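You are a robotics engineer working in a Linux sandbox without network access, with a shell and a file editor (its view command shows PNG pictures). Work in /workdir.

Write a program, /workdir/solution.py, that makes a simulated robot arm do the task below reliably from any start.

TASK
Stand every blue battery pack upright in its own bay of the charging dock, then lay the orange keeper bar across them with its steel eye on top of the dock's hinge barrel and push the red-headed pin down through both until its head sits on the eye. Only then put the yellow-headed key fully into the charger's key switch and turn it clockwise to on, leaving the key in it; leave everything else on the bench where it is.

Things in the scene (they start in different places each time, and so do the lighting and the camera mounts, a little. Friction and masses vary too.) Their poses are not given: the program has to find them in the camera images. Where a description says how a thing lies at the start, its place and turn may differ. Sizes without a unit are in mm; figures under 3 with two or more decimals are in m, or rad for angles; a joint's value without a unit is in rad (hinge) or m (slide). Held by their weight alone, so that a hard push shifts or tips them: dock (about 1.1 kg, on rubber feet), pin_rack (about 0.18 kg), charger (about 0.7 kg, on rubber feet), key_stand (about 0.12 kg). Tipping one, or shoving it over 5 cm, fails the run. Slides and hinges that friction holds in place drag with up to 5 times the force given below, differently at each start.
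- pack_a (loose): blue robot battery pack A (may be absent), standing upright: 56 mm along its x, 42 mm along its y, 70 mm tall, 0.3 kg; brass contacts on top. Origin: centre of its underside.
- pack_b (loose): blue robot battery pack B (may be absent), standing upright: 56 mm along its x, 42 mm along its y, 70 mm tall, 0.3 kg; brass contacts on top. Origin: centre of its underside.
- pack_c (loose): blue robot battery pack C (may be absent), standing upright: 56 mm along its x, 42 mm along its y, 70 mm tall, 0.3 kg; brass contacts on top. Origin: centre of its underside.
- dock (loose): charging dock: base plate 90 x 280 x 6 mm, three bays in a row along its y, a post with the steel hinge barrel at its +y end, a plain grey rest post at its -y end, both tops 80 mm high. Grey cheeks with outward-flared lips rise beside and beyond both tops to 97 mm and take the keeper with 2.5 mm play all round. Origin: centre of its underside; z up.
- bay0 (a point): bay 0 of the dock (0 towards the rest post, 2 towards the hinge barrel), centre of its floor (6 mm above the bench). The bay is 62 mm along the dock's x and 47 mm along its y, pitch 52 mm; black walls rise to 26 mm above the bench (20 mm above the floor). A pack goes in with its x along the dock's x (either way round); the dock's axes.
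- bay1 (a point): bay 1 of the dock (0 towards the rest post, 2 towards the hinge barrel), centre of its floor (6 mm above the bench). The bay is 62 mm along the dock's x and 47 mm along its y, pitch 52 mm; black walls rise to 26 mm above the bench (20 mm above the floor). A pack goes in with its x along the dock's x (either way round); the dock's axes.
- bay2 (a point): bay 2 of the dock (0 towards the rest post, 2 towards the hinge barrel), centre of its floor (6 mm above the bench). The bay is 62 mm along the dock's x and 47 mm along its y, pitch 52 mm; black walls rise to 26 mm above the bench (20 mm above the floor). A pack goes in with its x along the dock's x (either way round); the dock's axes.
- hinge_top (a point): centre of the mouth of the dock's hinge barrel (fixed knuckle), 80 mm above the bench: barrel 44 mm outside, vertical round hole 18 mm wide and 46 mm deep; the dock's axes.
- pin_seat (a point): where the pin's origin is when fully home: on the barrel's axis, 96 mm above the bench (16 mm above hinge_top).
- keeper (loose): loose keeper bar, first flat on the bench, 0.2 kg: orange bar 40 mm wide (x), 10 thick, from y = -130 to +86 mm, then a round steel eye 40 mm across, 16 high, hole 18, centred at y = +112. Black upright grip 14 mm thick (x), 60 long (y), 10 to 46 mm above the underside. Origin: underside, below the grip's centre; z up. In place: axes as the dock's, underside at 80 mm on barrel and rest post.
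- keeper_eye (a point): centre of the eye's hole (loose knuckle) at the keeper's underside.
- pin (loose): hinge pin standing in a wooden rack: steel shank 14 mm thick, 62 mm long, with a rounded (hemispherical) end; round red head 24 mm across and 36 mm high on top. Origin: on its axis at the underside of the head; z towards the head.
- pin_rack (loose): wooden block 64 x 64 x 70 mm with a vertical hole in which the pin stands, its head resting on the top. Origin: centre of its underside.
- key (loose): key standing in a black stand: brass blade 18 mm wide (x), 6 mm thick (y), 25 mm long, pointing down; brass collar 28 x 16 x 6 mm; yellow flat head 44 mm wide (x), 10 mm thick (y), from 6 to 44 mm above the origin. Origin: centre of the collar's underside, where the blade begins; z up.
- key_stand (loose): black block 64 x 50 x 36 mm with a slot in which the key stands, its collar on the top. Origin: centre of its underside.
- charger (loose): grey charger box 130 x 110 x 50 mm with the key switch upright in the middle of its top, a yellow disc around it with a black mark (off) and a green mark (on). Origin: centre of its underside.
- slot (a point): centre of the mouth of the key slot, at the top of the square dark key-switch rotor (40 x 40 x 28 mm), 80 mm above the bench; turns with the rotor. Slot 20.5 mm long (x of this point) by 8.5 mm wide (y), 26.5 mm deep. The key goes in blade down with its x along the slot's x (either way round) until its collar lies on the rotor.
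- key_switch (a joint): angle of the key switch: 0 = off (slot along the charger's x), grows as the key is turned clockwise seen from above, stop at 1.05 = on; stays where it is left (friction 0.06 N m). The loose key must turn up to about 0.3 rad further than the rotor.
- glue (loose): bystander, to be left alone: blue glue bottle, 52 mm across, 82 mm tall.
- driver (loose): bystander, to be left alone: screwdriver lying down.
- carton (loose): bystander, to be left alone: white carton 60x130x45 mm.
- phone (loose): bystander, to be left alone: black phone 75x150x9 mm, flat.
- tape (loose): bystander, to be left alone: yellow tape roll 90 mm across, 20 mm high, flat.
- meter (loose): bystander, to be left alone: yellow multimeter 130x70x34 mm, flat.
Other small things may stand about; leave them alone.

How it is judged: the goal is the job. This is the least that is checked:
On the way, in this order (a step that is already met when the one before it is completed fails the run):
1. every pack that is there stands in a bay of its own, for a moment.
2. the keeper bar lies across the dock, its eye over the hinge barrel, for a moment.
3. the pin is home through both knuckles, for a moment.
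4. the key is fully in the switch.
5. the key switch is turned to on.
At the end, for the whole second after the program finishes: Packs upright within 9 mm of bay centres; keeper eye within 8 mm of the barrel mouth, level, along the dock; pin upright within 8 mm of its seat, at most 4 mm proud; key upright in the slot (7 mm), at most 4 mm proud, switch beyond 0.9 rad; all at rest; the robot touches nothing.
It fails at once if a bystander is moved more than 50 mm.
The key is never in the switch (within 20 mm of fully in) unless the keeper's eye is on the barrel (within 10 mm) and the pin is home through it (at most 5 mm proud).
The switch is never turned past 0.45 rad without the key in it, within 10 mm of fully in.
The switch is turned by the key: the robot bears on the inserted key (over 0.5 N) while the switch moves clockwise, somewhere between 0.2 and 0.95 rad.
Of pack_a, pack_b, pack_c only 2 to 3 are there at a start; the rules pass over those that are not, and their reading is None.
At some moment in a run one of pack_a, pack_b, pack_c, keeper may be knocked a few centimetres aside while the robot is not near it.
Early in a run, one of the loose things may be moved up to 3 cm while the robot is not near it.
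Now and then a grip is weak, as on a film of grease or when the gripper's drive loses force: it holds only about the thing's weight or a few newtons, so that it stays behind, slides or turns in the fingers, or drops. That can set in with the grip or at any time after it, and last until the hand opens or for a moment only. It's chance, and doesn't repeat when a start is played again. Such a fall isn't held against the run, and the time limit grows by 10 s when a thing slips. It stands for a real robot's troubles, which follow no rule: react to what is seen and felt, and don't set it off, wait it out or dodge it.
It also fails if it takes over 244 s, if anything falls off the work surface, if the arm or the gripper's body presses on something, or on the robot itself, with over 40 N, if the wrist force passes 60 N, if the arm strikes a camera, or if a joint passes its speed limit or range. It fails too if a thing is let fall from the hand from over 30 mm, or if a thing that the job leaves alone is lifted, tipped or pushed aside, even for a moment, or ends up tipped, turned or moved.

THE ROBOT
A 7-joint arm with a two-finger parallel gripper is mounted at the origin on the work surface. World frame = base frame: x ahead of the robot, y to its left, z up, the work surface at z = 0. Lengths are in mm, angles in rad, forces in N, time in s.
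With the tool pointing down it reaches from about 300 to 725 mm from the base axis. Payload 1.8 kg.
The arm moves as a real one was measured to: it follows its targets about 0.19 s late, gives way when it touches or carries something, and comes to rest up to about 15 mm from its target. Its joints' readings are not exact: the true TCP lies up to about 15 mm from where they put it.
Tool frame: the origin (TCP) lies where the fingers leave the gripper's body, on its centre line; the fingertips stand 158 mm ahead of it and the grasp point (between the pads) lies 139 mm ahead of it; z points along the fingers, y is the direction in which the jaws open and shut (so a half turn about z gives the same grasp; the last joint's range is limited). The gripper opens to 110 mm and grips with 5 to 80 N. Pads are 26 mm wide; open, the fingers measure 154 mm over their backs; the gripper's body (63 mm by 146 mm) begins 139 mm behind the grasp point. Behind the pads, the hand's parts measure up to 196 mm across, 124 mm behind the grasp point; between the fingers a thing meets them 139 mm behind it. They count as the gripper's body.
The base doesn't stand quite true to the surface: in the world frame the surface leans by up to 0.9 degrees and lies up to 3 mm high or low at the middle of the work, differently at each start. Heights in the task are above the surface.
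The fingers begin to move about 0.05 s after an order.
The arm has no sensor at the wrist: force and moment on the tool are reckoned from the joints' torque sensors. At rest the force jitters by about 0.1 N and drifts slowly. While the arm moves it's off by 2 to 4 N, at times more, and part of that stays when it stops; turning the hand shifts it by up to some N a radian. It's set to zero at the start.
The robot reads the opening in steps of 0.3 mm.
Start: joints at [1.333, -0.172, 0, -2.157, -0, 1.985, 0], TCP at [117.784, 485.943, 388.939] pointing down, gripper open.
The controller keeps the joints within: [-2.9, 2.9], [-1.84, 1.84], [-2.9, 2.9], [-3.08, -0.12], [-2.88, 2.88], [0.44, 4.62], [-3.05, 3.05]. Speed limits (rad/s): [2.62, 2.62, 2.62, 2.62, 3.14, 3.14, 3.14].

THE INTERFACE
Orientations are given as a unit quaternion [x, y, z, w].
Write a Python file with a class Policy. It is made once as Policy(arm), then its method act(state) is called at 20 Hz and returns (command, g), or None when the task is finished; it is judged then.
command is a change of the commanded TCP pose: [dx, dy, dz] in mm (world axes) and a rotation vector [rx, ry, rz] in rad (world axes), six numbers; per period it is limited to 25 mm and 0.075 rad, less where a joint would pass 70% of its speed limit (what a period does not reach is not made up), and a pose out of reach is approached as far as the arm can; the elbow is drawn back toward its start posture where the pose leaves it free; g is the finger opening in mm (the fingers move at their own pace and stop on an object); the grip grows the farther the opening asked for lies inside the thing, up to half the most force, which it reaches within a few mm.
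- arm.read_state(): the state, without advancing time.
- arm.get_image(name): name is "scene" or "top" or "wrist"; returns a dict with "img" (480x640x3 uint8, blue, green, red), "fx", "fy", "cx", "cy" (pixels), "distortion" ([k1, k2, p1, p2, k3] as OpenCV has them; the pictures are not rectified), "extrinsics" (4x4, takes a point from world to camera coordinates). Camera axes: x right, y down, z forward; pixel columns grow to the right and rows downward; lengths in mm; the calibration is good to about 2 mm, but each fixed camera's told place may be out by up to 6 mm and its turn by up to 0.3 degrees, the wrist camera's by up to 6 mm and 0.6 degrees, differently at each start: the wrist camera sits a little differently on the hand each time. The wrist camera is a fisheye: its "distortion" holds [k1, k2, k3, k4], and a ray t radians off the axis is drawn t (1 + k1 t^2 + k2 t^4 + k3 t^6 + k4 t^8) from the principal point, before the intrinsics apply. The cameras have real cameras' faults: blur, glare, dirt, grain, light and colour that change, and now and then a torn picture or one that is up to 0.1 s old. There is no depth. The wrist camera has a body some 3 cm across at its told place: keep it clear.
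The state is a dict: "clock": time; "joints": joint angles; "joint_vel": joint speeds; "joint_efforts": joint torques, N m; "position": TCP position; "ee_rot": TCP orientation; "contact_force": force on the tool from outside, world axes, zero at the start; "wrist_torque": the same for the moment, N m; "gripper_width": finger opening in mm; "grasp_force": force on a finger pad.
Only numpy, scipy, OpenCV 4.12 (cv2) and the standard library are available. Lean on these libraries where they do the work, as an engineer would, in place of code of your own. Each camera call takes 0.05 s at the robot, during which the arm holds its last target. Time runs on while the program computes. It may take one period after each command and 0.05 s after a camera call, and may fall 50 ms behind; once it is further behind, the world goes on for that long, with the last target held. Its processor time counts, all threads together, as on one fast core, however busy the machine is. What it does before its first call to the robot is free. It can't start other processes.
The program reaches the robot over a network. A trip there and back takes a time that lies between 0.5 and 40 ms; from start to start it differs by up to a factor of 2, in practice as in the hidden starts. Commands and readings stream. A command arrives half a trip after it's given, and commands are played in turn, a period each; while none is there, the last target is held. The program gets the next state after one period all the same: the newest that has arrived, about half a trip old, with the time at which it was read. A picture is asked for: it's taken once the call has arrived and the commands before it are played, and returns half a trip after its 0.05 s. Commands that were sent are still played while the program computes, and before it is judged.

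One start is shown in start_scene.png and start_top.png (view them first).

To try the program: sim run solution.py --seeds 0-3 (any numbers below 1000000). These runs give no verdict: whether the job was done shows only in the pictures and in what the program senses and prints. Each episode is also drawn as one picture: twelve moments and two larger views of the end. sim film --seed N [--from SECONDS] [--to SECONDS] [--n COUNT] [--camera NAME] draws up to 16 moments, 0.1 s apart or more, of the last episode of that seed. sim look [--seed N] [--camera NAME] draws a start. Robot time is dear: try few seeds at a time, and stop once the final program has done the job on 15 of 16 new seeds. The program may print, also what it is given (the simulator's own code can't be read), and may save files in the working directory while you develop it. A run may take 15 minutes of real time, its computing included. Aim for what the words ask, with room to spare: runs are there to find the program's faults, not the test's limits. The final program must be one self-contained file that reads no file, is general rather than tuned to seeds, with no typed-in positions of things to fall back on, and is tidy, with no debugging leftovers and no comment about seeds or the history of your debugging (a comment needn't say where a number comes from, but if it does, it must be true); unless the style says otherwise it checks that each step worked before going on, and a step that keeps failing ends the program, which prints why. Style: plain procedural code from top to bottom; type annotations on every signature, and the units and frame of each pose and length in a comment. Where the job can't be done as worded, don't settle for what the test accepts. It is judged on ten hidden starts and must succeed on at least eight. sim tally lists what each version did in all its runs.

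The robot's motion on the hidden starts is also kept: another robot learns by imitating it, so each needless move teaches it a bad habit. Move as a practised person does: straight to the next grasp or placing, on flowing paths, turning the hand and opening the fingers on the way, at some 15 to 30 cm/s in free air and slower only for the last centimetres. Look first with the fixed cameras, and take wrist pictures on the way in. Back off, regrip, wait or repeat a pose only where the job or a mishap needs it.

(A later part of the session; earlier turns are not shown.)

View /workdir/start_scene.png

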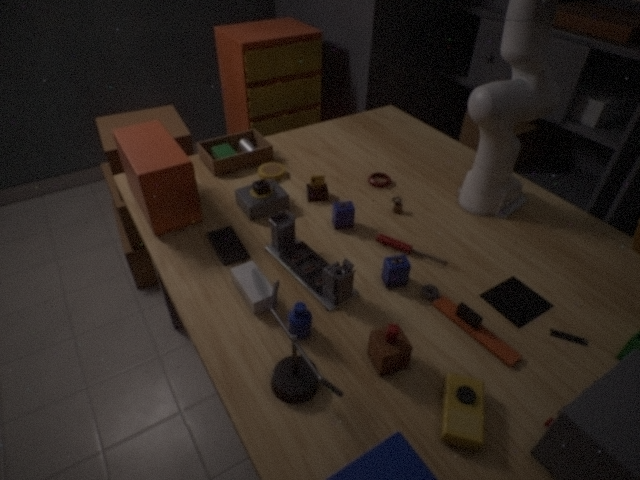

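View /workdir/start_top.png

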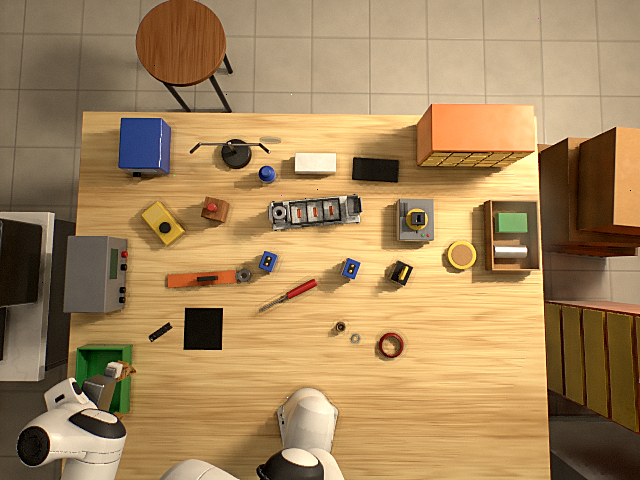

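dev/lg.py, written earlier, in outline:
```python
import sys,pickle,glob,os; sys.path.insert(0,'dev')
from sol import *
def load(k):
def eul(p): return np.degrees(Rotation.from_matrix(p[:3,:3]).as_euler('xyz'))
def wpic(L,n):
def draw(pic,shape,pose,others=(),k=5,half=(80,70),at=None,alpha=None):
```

```bash
cd /workdir && export OMP_NUM_THREADS=1 OPENBLAS_NUM_THREADS=1 && cat > dev/t12.py <<'E'
from lg import *
ims=[]
for key in sys.argv[1:]:
    L=load(key); W=[s for n,k,s in L['shots'] if n=='wrist'][-4:]
    ims+=[cv2.resize(s['img'][130:330,220:420],None,fx=2.4,fy=2.4,interpolation=2) for s in W]
tile(ims,4,'pics/a.png')
E
python3 dev/t12.py 01542 36249; python3 dev/lg.py 74383 0 17 move,track | cut -c1-175
```

View /workdir/pics/a.png

```text
0.00 miss 560.7 h  194.6 real  194.6 [ 374.9 -405.5 -194.6    0.    -0.   -12.7] 0 F [ 0.1  0.  -0.1] v [ 49. -53. -80.] w 110.4 g 0 cpu 0
0.00 miss 558.5 h  192.6 real  194.6 [ 373.7 -404.1 -192.6    0.    -0.   -12.1] 0 F [ 0.1  0.  -0.1] v [ 49. -53. -80.] w 110.4 g 0 cpu 0
0.93 miss 556.3 h  188.6 real  194.6 [ 372.4 -402.8 -190.6    0.    -0.   -11.5] 0 F [-0.  -0.  -0.1] v [  73.  -79. -120.] w 105.8 g 0 cpu 3
0.98 miss 554.1 h  182.6 real  194.5 [ 371.2 -401.5 -188.6    0.    -0.   -11. ] 0 F [-0.1  0.4  0.8] v [  98. -106. -150.] w 91.1 g 0 cpu 4
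1.03 miss 545.2 h  175.1 real  193.7 [ 366.3 -396.1 -181.     0.    -0.    -8.7] 0 F [-0.8  0.8  1.3] v [ 122. -132. -150.] w 82.4 g 0 cpu 2
1.08 miss 534.4 h  167.6 real  191.5 [ 359.8 -389.2 -172.9   -0.     0.    -6.6] 0 F [-1.7  1.3  1.9] v [ 147. -159. -150.] w 79.7 g 0 cpu 4
1.13 miss 522.2 h  160.1 real  187.7 [ 352.  -381.4 -164.9   -0.1    0.    -4.8] 0 F [-1.4  2.1  1. ] v [ 171. -185. -150.] w 78.6 g 0 cpu 4
1.18 miss 508.9 h  152.6 real  182.2 [ 343.2 -372.6 -157.1   -0.2    0.    -3.5] 0 F [-1.   2.2  1.1] v [ 190. -206. -150.] w 78.1 g 0 cpu 2
1.23 miss 494.6 h  145.1 real  175.5 [ 333.5 -362.9 -149.6   -0.2    0.1   -2.7] 0 F [-1.6  2.5  0.8] v [ 190. -206. -150.] w 78.1 g 0 cpu 3
1.28 miss 481.3 h  137.6 real  168.0 [ 324.  -353.7 -142.5   -0.2    0.1   -2.4] 0 F [-1.5  2.6  0.3] v [ 190. -206. -150.] w 78.1 g 0 cpu 4
1.33 miss 468.0 h  130.1 real  159.9 [ 314.5 -344.5 -135.    -0.1    0.2   -2.3] 0 F [-1.4  3.3  0.3] v [ 190. -206. -150.] w 78.1 g 0 cpu 4
1.38 miss 454.4 h  122.6 real  151.6 [ 304.7 -335.2 -126.9    0.1    0.1   -2.1] 0 F [-1.9  2.9  0.3] v [ 190. -206. -150.] w 78.1 g 0 cpu 3
1.43 miss 440.0 h  115.1 real  143.3 [ 294.5 -325.5 -118.6    0.2    0.2   -1.6] 0 F [-1.8  2.5  0.4] v [ 190. -206. -150.] w 78.1 g 0 cpu 3
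1.48 miss 425.2 h  107.6 real  135.3 [ 284.  -315.4 -110.3    0.3    0.2   -1.1] 0 F [-1.3  2.7 -0.1] v [ 190. -206. -150.] w 78.1 g 0 cpu 2
1.53 miss 410.0 h  100.1 real  127.5 [ 273.3 -304.9 -102.3    0.4    0.1   -0.8] 0 F [-0.3  3.4  0.2] v [ 190. -206. -141.] w 78.1 g 0 cpu 3
1.58 miss 394.4 h   93.1 real  120.0 [ 262.6 -293.9  -95.     0.4    0.1   -0.4] 0 F [-0.5  3.7  0.3] v [ 190. -206. -131.] w 78.1 g 0 cpu 1
1.63 miss 378.9 h   86.6 real  112.6 [ 252.1 -282.7  -88.4    0.4    0.1   -0.2] 0 F [-1.   3.3  1.1] v [ 190. -206.  -98.] w 78.1 g 0 cpu 1
1.68 miss 363.7 h   81.7 real  105.5 [ 241.9 -271.5  -83.7    0.4    0.1    0.1] 0 F [-0.5  3.4  1.7] v [ 190. -206.  -73.] w 78.1 g 0 cpu 4
1.73 miss 348.9 h   78.0 real   98.5 [ 232.1 -260.3  -80.2    0.4    0.1    0.2] 0 F [-0.5  3.   0.6] v [ 190. -206.  -55.] w 78.1 g 0 cpu 4
1.78 miss 334.4 h   75.3 real   91.9 [ 222.7 -249.2  -77.5    0.3    0.1    0.3] 0 F [-2.  3.  0.] v [ 190. -206.  -41.] w 78.1 g 0 cpu 4
1.83 miss 320.1 h   73.2 real   85.8 [ 213.6 -238.1  -75.2    0.3    0.     0.4] 0 F [-1.4  3.2 -0.5] v [ 190. -206.  -31.] w 78.1 g 0 cpu 4
1.88 miss 306.1 h   71.6 real   80.6 [ 204.8 -227.   -73.     0.3    0.     0.5] 0 F [-1.8  3.  -0.6] v [ 190. -206.  -23.] w 78.1 g 0 cpu 3
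1.93 miss 292.2 h   70.5 real   76.4 [ 196.1 -216.1  -71.     0.3   -0.     0.5] 0 F [-1.3  2.7 -0.6] v [ 190. -206.  -17.] w 78.1 g 0 cpu 1
1.98 miss 278.4 h   69.6 real   73.1 [ 187.5 -205.4  -69.2    0.3   -0.     0.5] 0 F [-1.1  2.9 -0.7] v [ 190. -206.  -13.] w 78.1 g 0 cpu 2
2.03 miss 264.7 h   69.0 real   70.9 [ 178.7 -194.8  -67.8    0.3   -0.1    0.5] 0 F [-1.4  2.5 -0.8] v [ 190. -206.  -10.] w 78.1 g 0 cpu 3
2.08 miss 251.1 h   68.5 real   69.4 [ 169.9 -184.5  -66.8    0.2   -0.1    0.5] 0 F [-0.9  3.4 -0. ] v [ 190. -206.   -7.] w 78.1 g 0 cpu 1
2.13 miss 237.5 h   68.1 real   68.5 [ 160.9 -174.3  -66.4    0.2   -0.1    0.5] 0 F [-1.4  2.8 -1. ] v [ 190. -206.   -6.] w 78.1 g 0 cpu 4
2.18 miss 223.9 h   67.8 real   68.2 [ 151.8 -164.2  -66.3    0.1   -0.1    0.5] 0 F [-0.7  3.  -1.3] v [ 190. -206.   -4.] w 78.1 g 0 cpu 3
2.23 miss 210.3 h   67.6 real   68.1 [ 142.7 -154.1  -66.5    0.    -0.1    0.5] 0 F [-0.6  3.3 -1.4] v [ 190. -206.   -3.] w 78.1 g 0 cpu 3
2.28 miss 196.7 h   67.5 real   68.1 [ 133.5 -144.   -66.8   -0.1   -0.     0.5] 0 F [-1.1  3.6 -0.6] v [ 190. -206.   -2.] w 78.1 g 0 cpu 1
2.33 miss 183.1 h   67.3 real   68.0 [ 124.4 -133.9  -67.2   -0.2   -0.     0.5] 0 F [-1.5  2.1 -0.2] v [ 190. -206.   -2.] w 78.1 g 0 cpu 4
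2.38 miss 169.6 h   67.3 real   67.7 [ 115.6 -123.6  -67.3   -0.3    0.     0.5] 0 F [-0.4  2.5 -0.8] v [ 190. -206.   -1.] w 78.1 g 0 cpu 2
2.43 miss 156.4 h   67.2 real   67.8 [ 107.3 -113.3  -67.2   -0.5    0.1    0.5] 0 F [-1.2  2.8  0.1] v [ 190. -206.   -1.] w 78.1 g 0 cpu 4
2.48 miss 143.4 h   67.1 real   68.1 [  99.3 -103.   -67.4   -0.6    0.1    0.5] 0 F [-1.7  1.9  0.5] v [ 190. -206.   -1.] w 78.1 g 0 cpu 2
2.53 miss 130.4 h   67.1 real   68.6 [ 90.8 -93.2 -67.8  -0.7   0.1   0.5] 0 F [-2.3  2.6  0.3] v [ 190. -206.   -1.] w 78.1 g 0 cpu 3
2.58 miss 117.2 h   67.1 real   69.0 [ 81.6 -83.6 -68.4  -0.8   0.1   0.5] 0 F [-1.2  1.4 -0.8] v [ 190. -206.   -0.] w 78.1 g 0 cpu 2
2.63 miss 103.5 h   67.1 real   69.2 [ 72.  -74.  -68.8  -0.8   0.2   0.5] 0 F [-1.7  1.6  0.1] v [ 190. -206.   -0.] w 78.1 g 0 cpu 4
2.68 miss  89.4 h   67.0 real   69.3 [ 62.1 -64.  -69.1  -0.7   0.3   0.4] 0 F [-1.8  1.9  0.4] v [ 184. -199.   -0.] w 78.1 g 0 cpu 3
2.73 miss  75.4 h   67.0 real   69.3 [ 52.4 -53.9 -69.2  -0.6   0.4   0.4] 0 F [-1.1  2.2  0.3] v [ 168. -182.   -0.] w 78.1 g 0 cpu 3
2.78 miss  62.3 h   67.0 real   69.2 [ 43.6 -44.2 -69.2  -0.4   0.5   0.3] 0 F [-0.5  2.2  0.1] v [ 152. -165.   -0.] w 78.1 g 0 cpu 2
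2.83 #3 track pack prior [492.7  80.5   0.1] fit [502.1  82.7   4. ] [ -0.1   0.1 -26.5] sd [1.3 2.2 5.1] share 0.62 hand [429. 143. 263.] cpu 29
2.83 miss  56.2 h   63.2 real   65.1 [ 45.3 -33.2 -65.3  -0.3   0.6   0.1] 1 F [-1.2  2.4 -1.2] v [ 167. -132.    0.] w 78.1 g 0 cpu 29
2.88 miss  46.4 h   63.2 real   65.0 [ 37.3 -27.3 -65.1  -0.6   0.5   0.3] 1 F [ 0.3  0.5 -1. ] v [ 150. -114.    0.] w 78.1 g 0 cpu 1
3.00 miss  36.1 h   63.2 real   64.8 [ 29.1 -21.  -65.   -0.6   0.5   0.4] 1 F [ 0.5  0.5 -0.3] v [121. -92.   0.] w 78.1 g 0 cpu 3
3.05 miss  27.1 h   63.2 real   64.4 [ 22.2 -15.  -64.8  -0.6   0.6   0.5] 1 F [-1.1  1.9 -0.1] v [ 93. -71.  -8.] w 78.1 g 0 cpu 2
3.10 miss  20.2 h   62.8 real   64.2 [ 17.2 -10.  -64.   -0.5   0.5   0.5] 1 F [-1.5  2.6 -0.1] v [ 66. -50. -16.] w 78.1 g 0 cpu 3
3.15 #4 track pack prior [502.1  82.7   4. ] fit [502.6  81.2   2.2] [  0.1   0.1 -26.5] sd [0.7 0.8 1.7] share 0.81 hand [472.  99. 262.] cpu 76
3.15 miss  17.4 h   63.3 real   65.6 [ 14.9  -8.3 -64.3  -0.5   0.4   0.5] 2 F [-1.5  3.   0.3] v [ 53. -46. -23.] w 78.1 g 0 cpu 76
3.20 miss  14.3 h   62.1 real   65.5 [ 12.7  -6.  -63.5  -0.4   0.2   0.4] 2 F [ 0.2  1.5 -0.4] v [ 40. -35. -22.] w 78.1 g 0 cpu 5
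3.32 miss  11.0 h   61.0 real   65.1 [  9.9  -4.4 -62.6  -0.4   0.3   0.4] 2 F [-0.8  1.8 -0.3] v [ 30. -26. -32.] w 78.1 g 0 cpu 1
3.37 miss   7.7 h   59.4 real   64.4 [  7.   -2.7 -61.1  -0.3   0.4   0.3] 2 F [-1.6  1.7  0.3] v [ 22. -19. -52.] w 78.1 g 0 cpu 2
3.42 miss   5.0 h   56.8 real   63.4 [  4.6  -1.2 -58.4  -0.3   0.4   0.3] 2 F [-1.7  2.2  0.2] v [ 17. -15. -39.] w 78.1 g 0 cpu 1
3.47 #5 track pack prior [502.8  81.1   2.7] fit [502.5  80.4   1.5] [  0.   -0.1 -26.6] sd [0.7 0.7 1.4] share 0.87 hand [496.  85. 258.] cpu 23
3.47 miss   2.8 h   55.5 real   60.9 [  2.5  -0.9 -56.8  -0.2   0.3   0.2] 13 F [-1.1  1.7  0.5] v [ 11. -13. -79.] w 78.1 g 0 cpu 23
3.52 miss   1.6 h   51.5 real   59.0 [  1.1  -1.1 -52.7  -0.1   0.1   0.1] 13 F [-1.   1.9  0.3] v [  8. -10. -76.] w 78.1 g 0 cpu 6
3.63 miss   1.3 h   47.7 real   57.1 [  0.6  -1.1 -49.   -0.1   0.1   0.1] 13 F [-0.3  2.1  0.3] v [  6.  -7. -73.] w 78.1 g 0 cpu 3
3.68 miss   0.9 h   44.1 real   55.1 [  0.3  -0.8 -45.4  -0.   -0.    0. ] 13 F [0.3 2.1 0.6] v [  5.  -6. -70.] w 78.1 g 0 cpu 4
5.38 miss 120.8 h  104.2 real   82.7 [ 110.9  -15.2 -100.6   -0.2   -0.1   16.8] 0 F [-2.1  2.1 -1.2] v [278. -32.  34.] w 54.4 g 40 cpu 3
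5.43 #6 track dock prior [659.1 114.7   3.3] fit [661.9 110.7   7.5] [-0.8 -0.9  3.3] sd [0.2 0.2 0.5] share 0.38 hand [523.  79. 297.] cpu 64
5.43 miss 109.9 h  101.0 real  100.2 [101.3 -17.9 -99.6  -0.3   0.1  13.3] 1 F [-1.4  2.  -2.1] v [277. -42.  41.] w 54.4 g 40 cpu 64
5.48 miss 100.2 h  103.1 real  107.4 [  93.1  -14.8 -109.1   -0.4    0.6   11.2] 1 F [-0.8  1.9 -2.6] v [274. -42.   1.] w 54.4 g 40 cpu 4
5.60 miss  87.1 h  103.2 real  112.4 [  81.4  -12.2 -112.7   -0.5    0.8    9.1] 1 F [-0.1  0.9 -1.4] v [250. -38.   0.] w 54.4 g 40 cpu 5
5.65 miss  74.9 h  103.2 real  115.1 [  70.1   -9.7 -115.3   -0.6    0.9    7.9] 1 F [-1.1  0.7 -3.4] v [227. -34.   0.] w 54.4 g 40 cpu 5
5.70 miss  63.5 h  103.2 real  116.3 [  59.5   -7.2 -116.5   -0.5    1.     6.8] 1 F [-1.6  0.2 -3. ] v [204. -31.   0.] w 54.4 g 40 cpu 4
5.75 miss  53.3 h  103.2 real  116.7 [  50.2   -5.2 -117.    -0.5    1.     5.5] 1 F [-0.9  1.  -2.9] v [180. -27.   0.] w 54.4 g 40 cpu 4
5.80 miss  44.2 h  103.2 real  116.4 [  41.7   -3.7 -116.9   -0.5    0.9    4.4] 1 F [-0.6 -0.1 -2.7] v [144. -22.   0.] w 54.4 g 40 cpu 4
5.85 miss  37.2 h  103.2 real  115.6 [  35.2   -2.6 -116.4   -0.4    0.8    3.6] 1 F [-0.6  0.6 -2.1] v [109. -17.   0.] w 54.4 g 40 cpu 4
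5.90 #7 track dock prior [661.9 110.7   7.5] fit [662.4 108.1   1.8] [-2.1 -0.2  3.2] sd [0.2 0.2 0.7] share 0.43 hand [609.  63. 319.] cpu 51
5.90 miss  29.8 h  106.8 real  116.2 [  28.1   -3.9 -119.3   -0.4    0.8    2.7] 2 F [ 0.8  0.3 -0.9] v [ 73. -20. -39.] w 54.4 g 40 cpu 51
5.95 miss  23.4 h  104.9 real  114.4 [  22.2   -2.4 -114.2   -0.2    0.6    2. ] 2 F [ 1.1 -0.9 -2.5] v [ 42. -16. -51.] w 54.4 g 40 cpu 1
6.07 miss  18.6 h  102.3 real  112.3 [  17.8   -1.1 -110.    -0.1    0.6    1.6] 2 F [ 2.5 -1.6 -2.2] v [ 32. -12. -54.] w 54.4 g 40 cpu 4
6.12 miss  14.2 h   99.6 real  110.1 [  13.5   -0.1 -105.5   -0.1    0.5    1.3] 2 F [ 1.8 -1.1 -2.8] v [ 24.  -9. -56.] w 54.4 g 40 cpu 3
6.17 miss  10.3 h   96.9 real  107.8 [   9.7    0.7 -101.1    0.     0.4    1. ] 2 F [ 1.2 -1.2 -3. ] v [ 18.  -7. -55.] w 54.4 g 40 cpu 4
6.22 miss   6.4 h   94.1 real  105.3 [  5.9   1.  -97.2   0.    0.4   0.7] 2 F [ 1.2 -0.7 -2.7] v [ 13.  -5. -95.] w 54.4 g 40 cpu 4
6.27 miss   2.7 h   89.4 real  102.5 [  2.4   0.9 -91.7   0.1   0.5   0.4] 2 F [ 1.8  0.7 -1.9] v [  10.   -4. -135.] w 54.4 g 40 cpu 4
6.32 miss   0.7 h   82.6 real   99.6 [ -0.    0.6 -84.5   0.1   0.4   0.2] 2 F [ 1.7  0.7 -2.2] v [   8.   -3. -130.] w 54.4 g 40 cpu 4
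6.37 miss   1.3 h   76.1 real   96.2 [ -1.3   0.3 -77.8   0.1   0.3   0.1] 2 F [ 1.9  0.2 -1.3] v [   6.   -2. -117.] w 54.4 g 40 cpu 2
6.42 miss   1.7 h   70.2 real   92.3 [ -1.7   0.  -71.9   0.1   0.2  -0. ] 2 F [ 2.2  0.2 -1.3] v [   4.   -2. -106.] w 54.4 g 40 cpu 5
6.47 miss   1.8 h   64.9 real   87.9 [ -1.7  -0.2 -67.1   0.1   0.1  -0.1] 2 F [ 2.5 -0.2 -1.3] v [  3.  -1. -96.] w 54.4 g 40 cpu 5
6.52 miss   1.8 h   60.1 real   82.9 [ -1.7  -0.4 -63.1   0.    0.   -0.2] 2 F [ 1.9 -0.7 -1.3] v [  2.  -1. -87.] w 54.4 g 40 cpu 2
6.57 miss   2.1 h   55.8 real   77.4 [ -1.9  -0.5 -59.7   0.    0.   -0.2] 2 F [ 1.9 -0.3 -2. ] v [  2.  -1. -78.] w 54.4 g 40 cpu 2
6.62 miss   2.2 h   51.9 real   71.5 [ -2.1  -0.5 -56.3   0.   -0.   -0.2] 2 F [ 1.4 -0.3 -1.7] v [  1.  -1. -71.] w 54.4 g 40 cpu 2
6.67 miss   2.3 h   48.4 real   65.5 [ -2.1  -0.4 -52.5   0.   -0.   -0.2] 2 F [ 1.9 -0.2 -2.1] v [  1.  -0. -64.] w 54.4 g 40 cpu 3
6.72 #8 track dock prior [659.6 108.6   3.2] fit [661.4 109.    3.6] [-1.4 -0.8  3.7] sd [0.1 0.2 0.4] share 0.54 hand [664.  57. 259.] cpu 38
6.72 miss   0.6 h   45.2 real   52.4 [  0.3   0.  -48.4   0.   -0.1   0.6] 13 F [ 2.3 -0.1 -2.5] v [ 13.   1. -58.] w 54.4 g 40 cpu 38
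6.77 miss   0.6 h   42.3 real   47.6 [  0.3   0.3 -42.3   0.1  -0.1   0.4] 13 F [ 3.   0.2 -3. ] v [  9.   1. -52.] w 54.4 g 40 cpu 3
6.88 miss   0.6 h   39.7 real   43.8 [  0.1   0.4 -38.2   0.1  -0.2   0.3] 13 F [ 3.2  0.2 -3.8] v [  7.   1. -47.] w 54.4 g 40 cpu 4
6.93 miss   0.6 h   37.4 real   40.9 [  0.2   0.5 -34.7   0.1  -0.2   0.2] 13 F [ 2.6  0.3 -3.3] v [  5.   1. -43.] w 54.4 g 40 cpu 5
6.98 miss   0.7 h   35.2 real   39.0 [  0.3   0.5 -31.8   0.1  -0.3   0.2] 13 F [ 2.4  0.9 -3. ] v [  4.   0. -41.] w 54.4 g 40 cpu 1
7.03 miss   0.5 h   33.2 real   37.6 [  0.2   0.3 -29.7   0.1  -0.2   0.1] 13 F [ 2.1  1.  -3.1] v [  3.   0. -39.] w 54.4 g 40 cpu 3
7.08 miss   0.2 h   31.2 real   36.6 [  0.1   0.2 -28.3   0.   -0.2   0.1] 13 F [ 2.   0.8 -2.5] v [  2.   0. -38.] w 54.4 g 40 cpu 2
7.13 miss   0.2 h   29.3 real   35.8 [ -0.2  -0.  -27.5   0.   -0.1   0.1] 13 F [ 1.8  0.5 -2.3] v [  2.   0. -37.] w 54.4 g 40 cpu 1
7.18 miss   0.5 h   27.5 real   34.8 [ -0.4  -0.2 -27.1   0.   -0.1   0.1] 13 F [ 1.9  0.3 -2.5] v [  1.   0. -35.] w 54.4 g 40 cpu 1
7.23 miss   0.0 h   25.8 real   33.7 [ -0.6  -0.2 -26.5  -0.   -0.    0. ] 0 F [ 1.9  0.5 -2.7] v [  1.   0. -34.] w 54.4 g 40 cpu 6
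7.28 miss   0.0 h   24.1 real   32.4 [ -0.8  -0.3 -25.7  -0.    0.    0. ] 0 F [ 1.8  0.3 -2.4] v [  1.   0. -34.] w 54.4 g 40 cpu 1
7.33 miss   0.0 h   22.4 real   30.8 [ -0.8  -0.3 -24.6  -0.    0.1   0. ] 0 F [ 1.8 -0.6 -2.1] v [  1.   0. -34.] w 54.4 g 40 cpu 2
7.38 miss   0.0 h   20.7 real   28.9 [ -0.8  -0.2 -23.1  -0.    0.1  -0. ] 0 F [ 1.7 -0.2 -1.7] v [  0.   0. -34.] w 54.4 g 40 cpu 4
7.43 miss   0.0 h   19.0 real   26.9 [ -0.7  -0.2 -21.4  -0.    0.1  -0. ] 0 F [ 2.   0.2 -1.6] v [  0.   0. -34.] w 54.4 g 40 cpu 1
7.48 miss   0.0 h   17.3 real   24.8 [ -0.6  -0.1 -19.4  -0.    0.   -0. ] 0 F [ 2.  -0.  -1.2] v [  0.   0. -34.] w 54.4 g 40 cpu 2
7.53 miss   0.0 h   15.6 real   22.7 [ -0.4   0.  -17.3   0.    0.   -0. ] 0 F [ 2.   0.4 -1.1] v [  0.   0. -34.] w 54.4 g 40 cpu 4
7.58 miss   0.0 h   13.9 real   20.7 [ -0.3   0.1 -15.2   0.   -0.   -0.1] 0 F [ 2.   0.7 -0.9] v [  0.   0. -34.] w 54.4 g 40 cpu 3
7.63 miss   0.0 h   12.2 real   18.7 [ -0.2   0.2 -13.2   0.   -0.   -0.1] 0 F [ 1.7  0.7 -1.1] v [  0.   0. -34.] w 54.4 g 40 cpu 2
7.68 miss   0.0 h   10.5 real   16.9 [ -0.1   0.2 -11.3   0.   -0.   -0.1] 0 F [ 1.6  0.9 -0.9] v [  0.   0. -34.] w 54.4 g 40 cpu 2
7.73 miss   0.0 h    8.8 real   15.1 [-0.1  0.3 -9.4  0.  -0.  -0.1] 0 F [ 1.5  0.7 -1.1] v [  0.   0. -34.] w 54.4 g 40 cpu 3
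7.78 miss   0.0 h    7.1 real   13.3 [-0.1  0.3 -7.6  0.  -0.  -0.1] 0 F [ 1.6  0.5 -0.7] v [  0.   0. -34.] w 54.4 g 40 cpu 4
7.83 miss   0.0 h    5.4 real   11.7 [-0.1  0.2 -5.9  0.  -0.  -0.1] 0 F [ 1.8  0.3 -1. ] v [  0.   0. -34.] w 54.4 g 40 cpu 1
7.88 miss   0.0 h    3.7 real   10.0 [-0.2  0.2 -4.2  0.  -0.  -0.1] 0 F [ 1.8  0.3 -0.8] v [  0.   0. -34.] w 54.4 g 40 cpu 3
7.93 miss   0.0 h    2.0 real    8.4 [-0.2  0.2 -2.5  0.  -0.  -0.1] 0 F [ 1.9  0.4 -0.6] v [  0.   0. -34.] w 54.4 g 40 cpu 4
7.98 miss   0.0 h    0.3 real    6.7 [-0.2  0.2 -0.9  0.  -0.  -0.1] 0 F [ 1.6  0.  -0.6] v [  0.   0. -34.] w 54.4 g 40 cpu 2
8.03 miss   0.0 h   -1.4 real    5.1 [-0.2  0.1  0.7  0.  -0.  -0.1] 0 F [ 1.5 -0.8 -0.2] v [  0.   0. -34.] w 54.4 g 40 cpu 2
< truncated 101 characters >. -34.] w 54.4 g 40 cpu 2
8.13 miss   0.0 h   -4.8 real    1.7 [-0.1  0.   4.1  0.  -0.  -0. ] 0 F [ 1.4 -0.9 -0.6] v [  0.   0. -34.] w 54.4 g 40 cpu 4
8.18 miss   0.0 h   -6.5 real    0.0 [-0.1 -0.   5.7  0.  -0.  -0. ] 0 F [ 1.7 -0.5 -1. ] v [  0.   0. -34.] w 54.4 g 40 cpu 1
8.23 miss   0.0 h   -8.2 real   -1.7 [-0.1 -0.   7.5  0.  -0.  -0. ] 1 F [-0.1  0.9  8.2] v [-5.  1.  2.] w 54.4 g 40 cpu 2
8.28 miss   0.0 h   -8.2 real   -1.8 [ 0.2 -0.1  7.4  0.  -0.  -0. ] 1 F [ 0.8 -0.6  3.2] v [ -2.  -1. -34.] w 54.4 g 40 cpu 3
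9.15 miss 236.1 h   76.7 real   45.4 [-216.3  -91.5  -63.6    0.    -0.3    1.8] 0 F [ 2.  -0.3 -1.6] v [-108.  -46.   35.] w 76.4 g 0 cpu 2
9.20 miss 231.0 h   78.5 real   57.1 [-212.   -89.5  -67.9   -0.    -0.2    1.3] 0 F [ 1.9  0.9 -1.4] v [-141.  -60.    0.] w 76.4 g 0 cpu 1
9.25 miss 224.3 h   78.5 real   67.7 [-206.1  -86.8  -71.7   -0.1   -0.1    1. ] 0 F [ 1.4  1.7 -0.9] v [-175.  -74.    0.] w 77.2 g 0 cpu 3
9.30 miss 215.9 h   78.5 real   76.6 [-198.5  -83.5  -76.2   -0.1    0.1    0.8] 0 F [1.8 1.7 0.1] v [-208.  -88.    0.] w 77.8 g 0 cpu 2
9.35 miss 206.6 h   78.5 real   83.2 [-190.1  -79.6  -80.9   -0.1    0.4    0.7] 0 F [3.3 1.9 0.5] v [-241. -101.    0.] w 77.8 g 0 cpu 2
9.40 miss 196.7 h   78.5 real   86.9 [-181.3  -75.1  -84.9   -0.1    0.7    0.6] 0 F [2.1 2.6 0.8] v [-258. -109.    0.] w 78.1 g 0 cpu 3
9.45 miss 184.8 h   78.5 real   88.1 [-170.6  -70.   -87.3   -0.1    0.7    0.6] 0 F [2.  2.9 0.5] v [-258. -109.    0.] w 78.1 g 0 cpu 2
9.50 miss 172.6 h   78.5 real   87.4 [-159.6  -64.6  -88.1   -0.1    0.6    0.6] 0 F [ 2.6  3.4 -1.1] v [-258. -109.    0.] w 78.1 g 0 cpu 3
9.55 miss 160.6 h   78.5 real   85.6 [-148.9  -59.1  -87.4   -0.1    0.4    0.5] 0 F [ 4.2  2.6 -0.6] v [-258. -109.    0.] w 78.1 g 0 cpu 3
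9.60 miss 148.5 h   78.5 real   83.3 [-138.2  -53.4  -85.6   -0.     0.3    0.5] 0 F [ 3.   1.8 -0.1] v [-258. -109.    0.] w 78.1 g 0 cpu 4
9.65 miss 136.2 h   78.5 real   81.1 [-127.3  -47.6  -83.3    0.1    0.1    0.5] 0 F [ 3.2  0.7 -0.1] v [-258. -109.    0.] w 78.1 g 0 cpu 2
9.70 miss 123.4 h   78.5 real   79.4 [-115.9  -41.6  -81.1    0.1   -0.1    0.4] 0 F [ 4.2  0.7 -1.2] v [-258. -109.    0.] w 78.1 g 0 cpu 3
9.75 #10 track pack prior [443.6 -36.1   6. ] fit [446.3 -37.1   5.5] [-0.3 -0.1  5.8] sd [2.8 1.7 4.1] share 0.58 hand [589.  16. 278.] cpu 50
9.75 miss 107.7 h   78.9 real   78.4 [-101.3  -36.3  -79.8    0.2   -0.3    0.1] 1 F [3.7 0.  0.7] v [-254. -113.    0.] w 78.1 g 0 cpu 50
9.80 miss  93.4 h   78.9 real   78.7 [-88.7 -29.1 -78.4   0.2  -0.6   0.2] 1 F [ 2.8  0.5 -1. ] v [-233. -104.    0.] w 78.1 g 0 cpu 3
9.92 miss  79.4 h   78.9 real   79.5 [-75.8 -23.2 -78.7   0.2  -0.7   0.2] 1 F [ 1.8  0.3 -1.1] v [-211.  -94.    0.] w 78.1 g 0 cpu 1
9.97 miss  66.1 h   78.9 real   80.6 [-63.4 -18.1 -79.5   0.2  -0.8   0.2] 1 F [ 1.9  0.6 -0.6] v [-189.  -84.    0.] w 78.1 g 0 cpu 2
10.02 miss  53.8 h   78.9 real   81.4 [-51.9 -13.7 -80.6   0.2  -0.7   0.2] 1 F [1.6 1.1 0.3] v [-168.  -75.    0.] w 78.1 g 0 cpu 2
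10.07 miss  42.9 h   78.9 real   82.0 [-41.6 -10.1 -81.4   0.1  -0.7   0.2] 1 F [ 1.5  1.3 -0.1] v [-135.  -60.    0.] w 78.1 g 0 cpu 4
10.12 miss  33.9 h   78.9 real   82.1 [-33.   -7.4 -82.    0.1  -0.6   0.2] 1 F [2.1 0.8 0. ] v [-102.  -45.  -26.] w 78.1 g 0 cpu 4
10.17 #11 track pack prior [446.3 -37.1   5.5] fit [442.6 -38.7   2.4] [-0.1 -0.   6.9] sd [0.8 1.  2.3] share 0.56 hand [495. -21. 282.] cpu 25
10.17 miss  30.3 h   79.8 real   84.3 [-29.1  -6.5 -83.1   0.1  -0.6   0.8] 2 F [ 1.9  0.7 -0.4] v [-82. -36. -45.] w 78.1 g 0 cpu 25
10.22 miss  23.3 h   77.6 real   84.1 [-22.4  -4.8 -80.8   0.1  -0.6   0.6] 2 F [ 2.3 -0.6 -0.8] v [-61. -27. -60.] w 78.1 g 0 cpu 3
10.33 miss  17.7 h   74.6 real   84.0 [-17.1  -3.  -78.1   0.1  -0.6   0.5] 2 F [ 1.7 -0.9 -0.5] v [-46. -20. -66.] w 78.1 g 0 cpu 1
10.38 miss  12.8 h   71.3 real   83.7 [-12.4  -1.5 -75.3   0.   -0.5   0.5] 2 F [ 2.2 -0.2  0.5] v [-34. -15. -68.] w 78.1 g 0 cpu 2
10.43 miss   8.8 h   67.9 real   83.0 [ -8.5  -0.5 -72.7  -0.   -0.4   0.4] 2 F [ 2.9 -0.   0.2] v [-26. -12. -94.] w 78.1 g 0 cpu 2
10.48 miss   5.7 h   63.1 real   81.4 [ -5.4  -0.1 -68.7  -0.   -0.2   0.3] 2 F [ 2.6 -0.2  0.8] v [-19.  -9. -71.] w 78.1 g 0 cpu 2
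10.53 #12 track pack prior [443.9 -38.1   3.3] fit [442.6 -38.4   2.4] [-0.2 -0.2  6.3] sd [0.8 0.9 1.6] share 0.79 hand [450. -35. 275.] cpu 19
10.53 miss   4.3 h   60.0 real   74.4 [ -4.2  -0.5 -66.2  -0.1  -0.    0.1] 13 F [2.3 0.3 1.3] v [-21.  -9. -87.] w 78.1 g 0 cpu 19
10.58 miss   2.3 h   55.6 real   70.0 [ -1.6  -1.6 -62.1  -0.1   0.2   0.1] 13 F [2.1 0.2 1.1] v [-15.  -6. -81.] w 78.1 g 0 cpu 3
10.70 miss   1.9 h   51.6 real   65.7 [ -0.4  -1.8 -57.2  -0.1   0.2   0.1] 13 F [2.8 0.1 0.8] v [-12.  -5. -76.] w 78.1 g 0 cpu 1
10.75 miss   2.3 h   47.8 real   61.9 [  1.   -2.  -52.3  -0.1   0.2   0. ] 13 F [2.4 0.7 0.9] v [ -9.  -4. -73.] w 78.1 g 0 cpu 1
10.80 miss   2.9 h   44.1 real   58.1 [  1.9  -2.2 -47.6  -0.1   0.1  -0. ] 13 F [ 2.6 -0.4  1.1] v [ -7.  -3. -70.] w 78.1 g 0 cpu 3
12.50 miss 214.9 h  106.7 real   81.6 [ 177.4  120.3 -100.8   -0.2   -0.2   -1.1] 0 F [ 0.4 -1.  -4.4] v [232. 156.  37.] w 54.1 g 40 cpu 4
12.55 miss 202.8 h  108.6 real   92.5 [ 167.4  113.6 -104.9   -0.1    0.    -0.9] 0 F [ 0.1 -1.5 -4.1] v [232. 156.   0.] w 54.1 g 40 cpu 3
12.60 miss 190.9 h  108.6 real  101.9 [ 157.5  107.2 -107.6   -0.     0.3   -0.7] 0 F [-0.1 -1.2 -3. ] v [232. 156.   0.] w 54.1 g 40 cpu 1
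12.65 miss 179.0 h  108.6 real  109.7 [ 147.6  100.9 -110.7    0.1    0.5   -0.6] 0 F [ 0.9 -1.7 -3.8] v [232. 156.   0.] w 54.1 g 40 cpu 4
12.70 miss 167.3 h  108.6 real  115.7 [ 137.9   94.3 -114.1    0.1    0.8   -0.5] 0 F [ 1.1 -1.8 -3.2] v [232. 156.   0.] w 54.1 g 40 cpu 1
12.75 miss 155.3 h  108.6 real  119.8 [ 128.3   87.2 -117.5    0.1    1.    -0.4] 0 F [ 0.5 -1.  -3.3] v [232. 156.   0.] w 54.1 g 40 cpu 2
12.80 #13 track dock prior [661.3 109.    3.2] fit [662.4 109.4   6.8] [-0.7 -1.   3.2] sd [0.3 0.2 0.6] share 0.42 hand [501.   6. 323.] cpu 46
12.80 miss 143.4 h  105.1 real  119.3 [ 118.8   79.6 -116.8    0.2    1.2   -0.8] 1 F [-0.4 -0.8 -3.6] v [233. 156.   0.] w 54.1 g 40 cpu 46
12.85 miss 131.4 h  105.1 real  118.6 [ 110.2   71.  -119.3    0.1    1.4   -0.7] 1 F [ 2.   0.6 -3.9] v [233. 156.   0.] w 54.1 g 40 cpu 4
12.97 miss 116.8 h  105.1 real  116.8 [  98.6   62.1 -118.6    0.1    1.3   -0.6] 1 F [ 2.8  1.  -4.4] v [233. 156.   0.] w 54.1 g 40 cpu 4
13.02 miss 101.7 h  105.1 real  114.3 [  86.5   52.9 -116.8    0.1    1.2   -0.5] 1 F [ 0.9 -0.1 -5.3] v [233. 156.   0.] w 54.1 g 40 cpu 4
13.07 miss  86.4 h  105.1 real  111.9 [  74.2   43.8 -114.3    0.     1.    -0.5] 1 F [-0.   0.2 -5.4] v [214. 143.   0.] w 54.1 g 40 cpu 4
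13.12 miss  73.0 h  105.1 real  110.1 [  63.3   36.  -111.9   -0.1    0.8   -0.4] 1 F [ 0.2 -0.3 -5.6] v [194. 130.   0.] w 54.1 g 40 cpu 1
13.17 miss  61.4 h  105.1 real  109.1 [  53.8   29.4 -110.1   -0.1    0.6   -0.3] 1 F [ 0.6  0.  -6.2] v [175. 117.   0.] w 54.1 g 40 cpu 2
13.22 miss  51.9 h  105.1 real  108.7 [  45.9   24.  -109.1   -0.2    0.4   -0.2] 1 F [ 1.2 -1.  -6.2] v [155. 104.   0.] w 54.1 g 40 cpu 3
13.27 miss  44.5 h  105.1 real  108.8 [  39.5   20.2 -108.7   -0.2    0.4   -0.2] 1 F [ 1.2 -0.5 -4.9] v [125.  84.   0.] w 54.1 g 40 cpu 2
13.32 miss  37.8 h  105.1 real  109.0 [  33.6   17.  -108.8   -0.1    0.3   -0.2] 1 F [ 1.6 -1.6 -4.2] v [95. 64.  0.] w 54.1 g 40 cpu 4
13.37 #14 track dock prior [661.8 108.9   6.7] fit [662.4 108.9   2.4] [-2.  -0.2  3. ] sd [0.2 0.2 0.8] share 0.39 hand [613.  82. 313.] cpu 50
13.37 miss  32.1 h  108.4 real  112.3 [  28.7   13.9 -112.3   -0.1    0.4   -0.3] 2 F [ 1.2 -0.4 -4.4] v [ 68.  44. -30.] w 54.1 g 40 cpu 50
13.42 miss  24.9 h  106.9 real  111.9 [  22.6   10.  -110.8   -0.     0.4   -0.3] 2 F [ 1.7 -0.7 -3.2] v [ 51.  33. -49.] w 54.1 g 40 cpu 3
13.53 miss  19.7 h  104.5 real  111.1 [  18.2    7.1 -108.    -0.     0.4   -0.3] 2 F [ 2.1  0.9 -3.1] v [ 38.  25. -57.] w 54.1 g 40 cpu 5
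13.57 miss  15.0 h  101.6 real  109.8 [  14.2    4.4 -104.5   -0.1    0.4   -0.3] 2 F [ 1.   1.1 -2.5] v [ 29.  19. -61.] w 54.1 g 40 cpu 3
13.62 miss  11.0 h   98.6 real  108.3 [  10.6    2.3 -100.8   -0.1    0.3   -0.3] 2 F [ 0.6  1.6 -3.5] v [ 21.  14. -60.] w 54.1 g 40 cpu 2
13.68 miss   7.6 h   95.6 real  106.4 [  7.5   0.9 -97.2  -0.    0.3  -0.2] 2 F [ 0.4  1.4 -3.6] v [  16.   10. -100.] w 54.1 g 40 cpu 4
13.72 miss   4.3 h   90.6 real  104.1 [  4.2  -0.1 -92.1  -0.    0.3  -0.2] 2 F [ 0.7  1.7 -3.2] v [  12.    8. -140.] w 54.1 g 40 cpu 5
13.78 miss   1.8 h   83.5 real  101.3 [  1.8  -0.3 -85.   -0.    0.4  -0.1] 2 F [ 0.9  2.2 -3.3] v [   9.    6. -132.] w 54.1 g 40 cpu 3
13.82 miss   0.4 h   76.9 real   98.0 [  0.3   0.  -78.6  -0.    0.3  -0.1] 2 F [ 1.6  1.6 -3.1] v [   7.    4. -119.] w 54.1 g 40 cpu 3
13.88 miss   0.7 h   71.0 real   93.8 [ -0.4   0.5 -72.9   0.    0.2  -0. ] 2 F [ 1.2  1.7 -2.7] v [   5.    3. -108.] w 54.1 g 40 cpu 3
13.93 miss   1.3 h   65.6 real   88.9 [ -0.7   1.  -67.9   0.    0.2   0. ] 2 F [ 1.6  1.3 -2.7] v [  4.   2. -97.] w 54.1 g 40 cpu 4
13.97 miss   1.6 h   60.8 real   83.4 [ -0.8   1.4 -63.7   0.1   0.1   0.1] 2 F [ 2.3  1.7 -2.9] v [  3.   2. -88.] w 54.1 g 40 cpu 1
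14.03 miss   1.9 h   56.4 real   77.4 [ -1.1   1.5 -59.9   0.1   0.    0.1] 2 F [ 1.3  1.6 -3.3] v [  2.   1. -79.] w 54.1 g 40 cpu 3
14.07 miss   2.0 h   52.4 real   71.0 [ -1.4   1.4 -56.    0.1  -0.    0.1] 2 F [ 1.6  1.3 -3.2] v [  2.   1. -72.] w 54.1 g 40 cpu 1
14.12 #15 track dock prior [662.  108.8   3.4] fit [662.  109.9   3.1] [-1.3 -0.6  4. ] sd [0.2 0.2 0.7] share 0.50 hand [663. 107. 263.] cpu 33
14.12 miss   3.2 h   48.7 real   56.7 [ -1.6   2.2 -51.7   0.   -0.1   0.8] 13 F [ 2.   0.9 -3.6] v [  1.   6. -65.] w 54.1 g 40 cpu 33
14.18 miss   2.4 h   45.5 real   51.3 [ -1.5   1.3 -45.3   0.   -0.2   0.6] 13 F [ 1.9 -0.  -3.8] v [  0.   4. -58.] w 54.1 g 40 cpu 3
14.29 miss   1.9 h   42.6 real   46.8 [ -1.4   0.9 -40.8   0.   -0.2   0.5] 13 F [ 2.4  0.3 -3.9] v [  0.   3. -53.] w 54.1 g 40 cpu 3
14.34 miss   1.4 h   39.9 real   43.5 [ -1.1   0.5 -36.7   0.   -0.3   0.4] 13 F [ 2.8 -0.2 -4.2] v [  0.   2. -48.] w 54.1 g 40 cpu 2
14.39 miss   1.1 h   37.6 real   41.1 [ -0.9   0.2 -33.3   0.   -0.3   0.4] 13 F [ 2.8  0.1 -4.1] v [  0.   2. -43.] w 54.1 g 40 cpu 5
14.44 miss   1.1 h   35.4 real   39.4 [ -0.9  -0.  -30.9  -0.   -0.3   0.4] 13 F [ 2.8  0.6 -3.5] v [  0.   1. -41.] w 54.1 g 40 cpu 4
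14.49 miss   1.3 h   33.4 real   38.2 [ -1.1  -0.2 -29.3  -0.   -0.3   0.4] 13 F [ 2.6  0.5 -3.7] v [  0.   1. -39.] w 54.1 g 40 cpu 3
14.54 miss   1.5 h   31.4 real   37.1 [ -1.3  -0.2 -28.4  -0.   -0.2   0.3] 13 F [ 2.9  0.7 -3.4] v [  0.   1. -38.] w 54.1 g 40 cpu 2
14.59 miss   1.6 h   29.5 real   36.2 [ -1.4  -0.2 -28.   -0.1  -0.1   0.3] 13 F [ 2.9  0.5 -3.4] v [  0.   1. -37.] w 54.1 g 40 cpu 3
14.64 miss   1.6 h   27.7 real   35.2 [ -1.5  -0.2 -27.5  -0.1  -0.1   0.2] 13 F [ 3.   0.4 -3.1] v [  0.   0. -35.] w 54.1 g 40 cpu 1
14.69 miss   0.0 h   25.9 real   34.0 [ -1.4  -0.2 -26.8  -0.1  -0.    0.2] 0 F [ 3.1 -0.3 -3.5] v [  0.   0. -34.] w 54.1 g 40 cpu 6
14.74 miss   0.0 h   24.2 real   32.5 [ -1.3  -0.2 -26.   -0.1   0.    0.1] 0 F [ 3.   0.1 -3.5] v [  0.   0. -34.] w 54.1 g 40 cpu 1
14.79 miss   0.0 h   22.5 real   30.8 [ -1.1  -0.2 -24.7  -0.1   0.    0.1] 0 F [ 2.6  0.4 -4. ] v [  0.   0. -34.] w 54.1 g 40 cpu 3
14.84 miss   0.0 h   20.8 real   28.8 [ -0.8  -0.3 -23.1  -0.1   0.    0.1] 0 F [ 2.6  0.3 -4.1] v [  0.   0. -34.] w 54.1 g 40 cpu 4
14.89 miss   0.0 h   19.1 real   26.8 [ -0.5  -0.4 -21.3  -0.1   0.    0.1] 0 F [ 2.7  0.5 -4. ] v [  0.   0. -34.] w 54.1 g 40 cpu 3
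14.94 miss   0.0 h   17.4 real   24.7 [ -0.2  -0.5 -19.3  -0.1  -0.    0. ] 0 F [ 1.9  0.8 -4.2] v [  0.   0. -34.] w 54.1 g 40 cpu 7
14.99 miss   0.0 h   15.7 real   22.6 [  0.   -0.5 -17.2  -0.1  -0.    0. ] 0 F [ 2.2  0.3 -4. ] v [  0.   0. -34.] w 54.1 g 40 cpu 3
15.04 miss   0.0 h   14.0 real   20.6 [  0.2  -0.6 -15.1  -0.1  -0.    0. ] 0 F [ 2.3 -0.  -3.7] v [  0.   0. -34.] w 54.1 g 40 cpu 1
15.09 miss   0.0 h   12.3 real   18.7 [  0.3  -0.6 -13.1  -0.1  -0.1   0. ] 0 F [ 1.9 -0.  -2.9] v [  0.   0. -34.] w 54.1 g 40 cpu 7
15.14 miss   0.0 h   10.6 real   16.9 [  0.3  -0.5 -11.2  -0.1  -0.1   0. ] 0 F [ 1.7  0.3 -2.9] v [  0.   0. -34.] w 54.1 g 40 cpu 1
15.19 miss   0.0 h    8.9 real   15.1 [ 0.3 -0.5 -9.4 -0.1 -0.1  0. ] 0 F [ 2.   0.1 -2.5] v [  0.   0. -34.] w 54.1 g 40 cpu 1
15.24 miss   0.0 h    7.2 real   13.4 [ 0.2 -0.5 -7.6 -0.1 -0.1  0. ] 0 F [ 1.8  0.4 -2.4] v [  0.   0. -34.] w 54.1 g 40 cpu 4
15.29 miss   0.0 h    5.5 real   11.8 [ 0.2 -0.4 -5.9 -0.1 -0.   0. ] 0 F [ 1.4  0.4 -2.4] v [  0.   0. -34.] w 54.1 g 40 cpu 3
15.34 miss   0.0 h    3.8 real   10.1 [ 0.1 -0.4 -4.3 -0.1 -0.   0. ] 0 F [ 1.5  0.3 -3.2] v [  0.   0. -34.] w 54.1 g 40 cpu 4
15.39 miss   0.0 h    2.1 real    8.5 [ 0.  -0.3 -2.6 -0.1 -0.   0. ] 0 F [ 2.   0.4 -3.1] v [  0.   0. -34.] w 54.1 g 40 cpu 2
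15.44 miss   0.0 h    0.4 real    6.9 [-0.  -0.3 -1.  -0.1 -0.   0. ] 0 F [ 1.9  0.5 -3.2] v [  0.   0. -34.] w 54.1 g 40 cpu 2
15.49 miss   0.0 h   -1.3 real    5.2 [-0.  -0.3  0.6 -0.1 -0.   0. ] 0 F [ 1.8  0.4 -3.3] v [  0.   0. -34.] w 54.1 g 40 cpu 5
15.54 miss   0.0 h   -3.0 real    3.5 [-0.  -0.3  2.3 -0.1 -0.   0. ] 0 F [ 1.7  0.6 -3.4] v [  0.   0. -34.] w 54.1 g 40 cpu 1
15.59 miss   0.0 h   -4.7 real    1.8 [-0.  -0.3  3.9 -0.1 -0.   0. ] 0 F [ 1.6  0.5 -3.2] v [  0.   0. -34.] w 54.1 g 40 cpu 2
15.64 miss   0.0 h   -6.4 real    0.1 [ 0.  -0.3  5.6 -0.1 -0.   0. ] 0 F [ 1.7  0.4 -3.9] v [  0.   0. -34.] w 54.1 g 40 cpu 3
15.69 miss   0.0 h   -8.1 real   -0.4 [ 0.1 -0.4  7.3 -0.1 -0.   0. ] 0 F [ 2.1  0.4 -0.9] v [  0.   0. -34.] w 54.1 g 40 cpu 2
15.74 miss   0.0 h   -9.8 real   -0.3 [-0.  -0.5  7.8 -0.1 -0.  -0. ] 1 F [ 1.   0.3 -0.1] v [ -3.  -0. -34.] w 54.1 g 40 cpu 2
15.79 miss   0.0 h  -11.5 real   -0.4 [-0.5 -0.6  7.8 -0.1  0.1 -0. ] 1 F [0.3 0.2 1.5] v [ -5.  -0. -34.] w 54.1 g 40 cpu 1
15.84 miss   0.0 h  -13.2 real   -0.4 [-0.5 -0.7  7.8 -0.1  0.1 -0. ] 1 F [0.4 0.4 2.1] v [ -5.   0. -33.] w 54.1 g 40 cpu 3
16.71 miss 305.1 h   77.0 real   48.0 [-171.  -249.2  -65.9    0.2   -0.1    4.2] 0 F [ 2.6  1.6 -1.8] v [-110. -162.   34.] w 76.2 g 0 cpu 2
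16.76 miss 296.1 h   78.7 real   59.1 [-166.7 -242.1  -69.8    0.2    0.     3.2] 0 F [ 1.5  1.4 -0.9] v [-130. -192.    0.] w 76.2 g 0 cpu 2
16.81 miss 285.9 h   78.7 real   69.3 [-161.2 -234.1  -73.2    0.1    0.1    2.5] 0 F [ 1.7  0.8 -0.2] v [-150. -222.    0.] w 77.0 g 0 cpu 3
16.86 miss 275.1 h   78.7 real   77.8 [-155.7 -225.1  -77.6    0.1    0.3    2. ] 0 F [ 2.1  1.7 -0. ] v [-157. -232.    0.] w 77.8 g 0 cpu 2
16.91 miss 264.6 h   78.7 real   83.7 [-151.1 -215.8  -81.9   -0.     0.7    1.7] 0 F [3.5 2.6 0.5] v [-157. -232.    0.] w 77.8 g 0 cpu 4
16.96 miss 253.6 h   78.7 real   86.9 [-146.2 -206.   -85.3   -0.1    1.     1.5] 0 F [2.8 2.1 0.6] v [-157. -232.    0.] w 78.1 g 0 cpu 3
```

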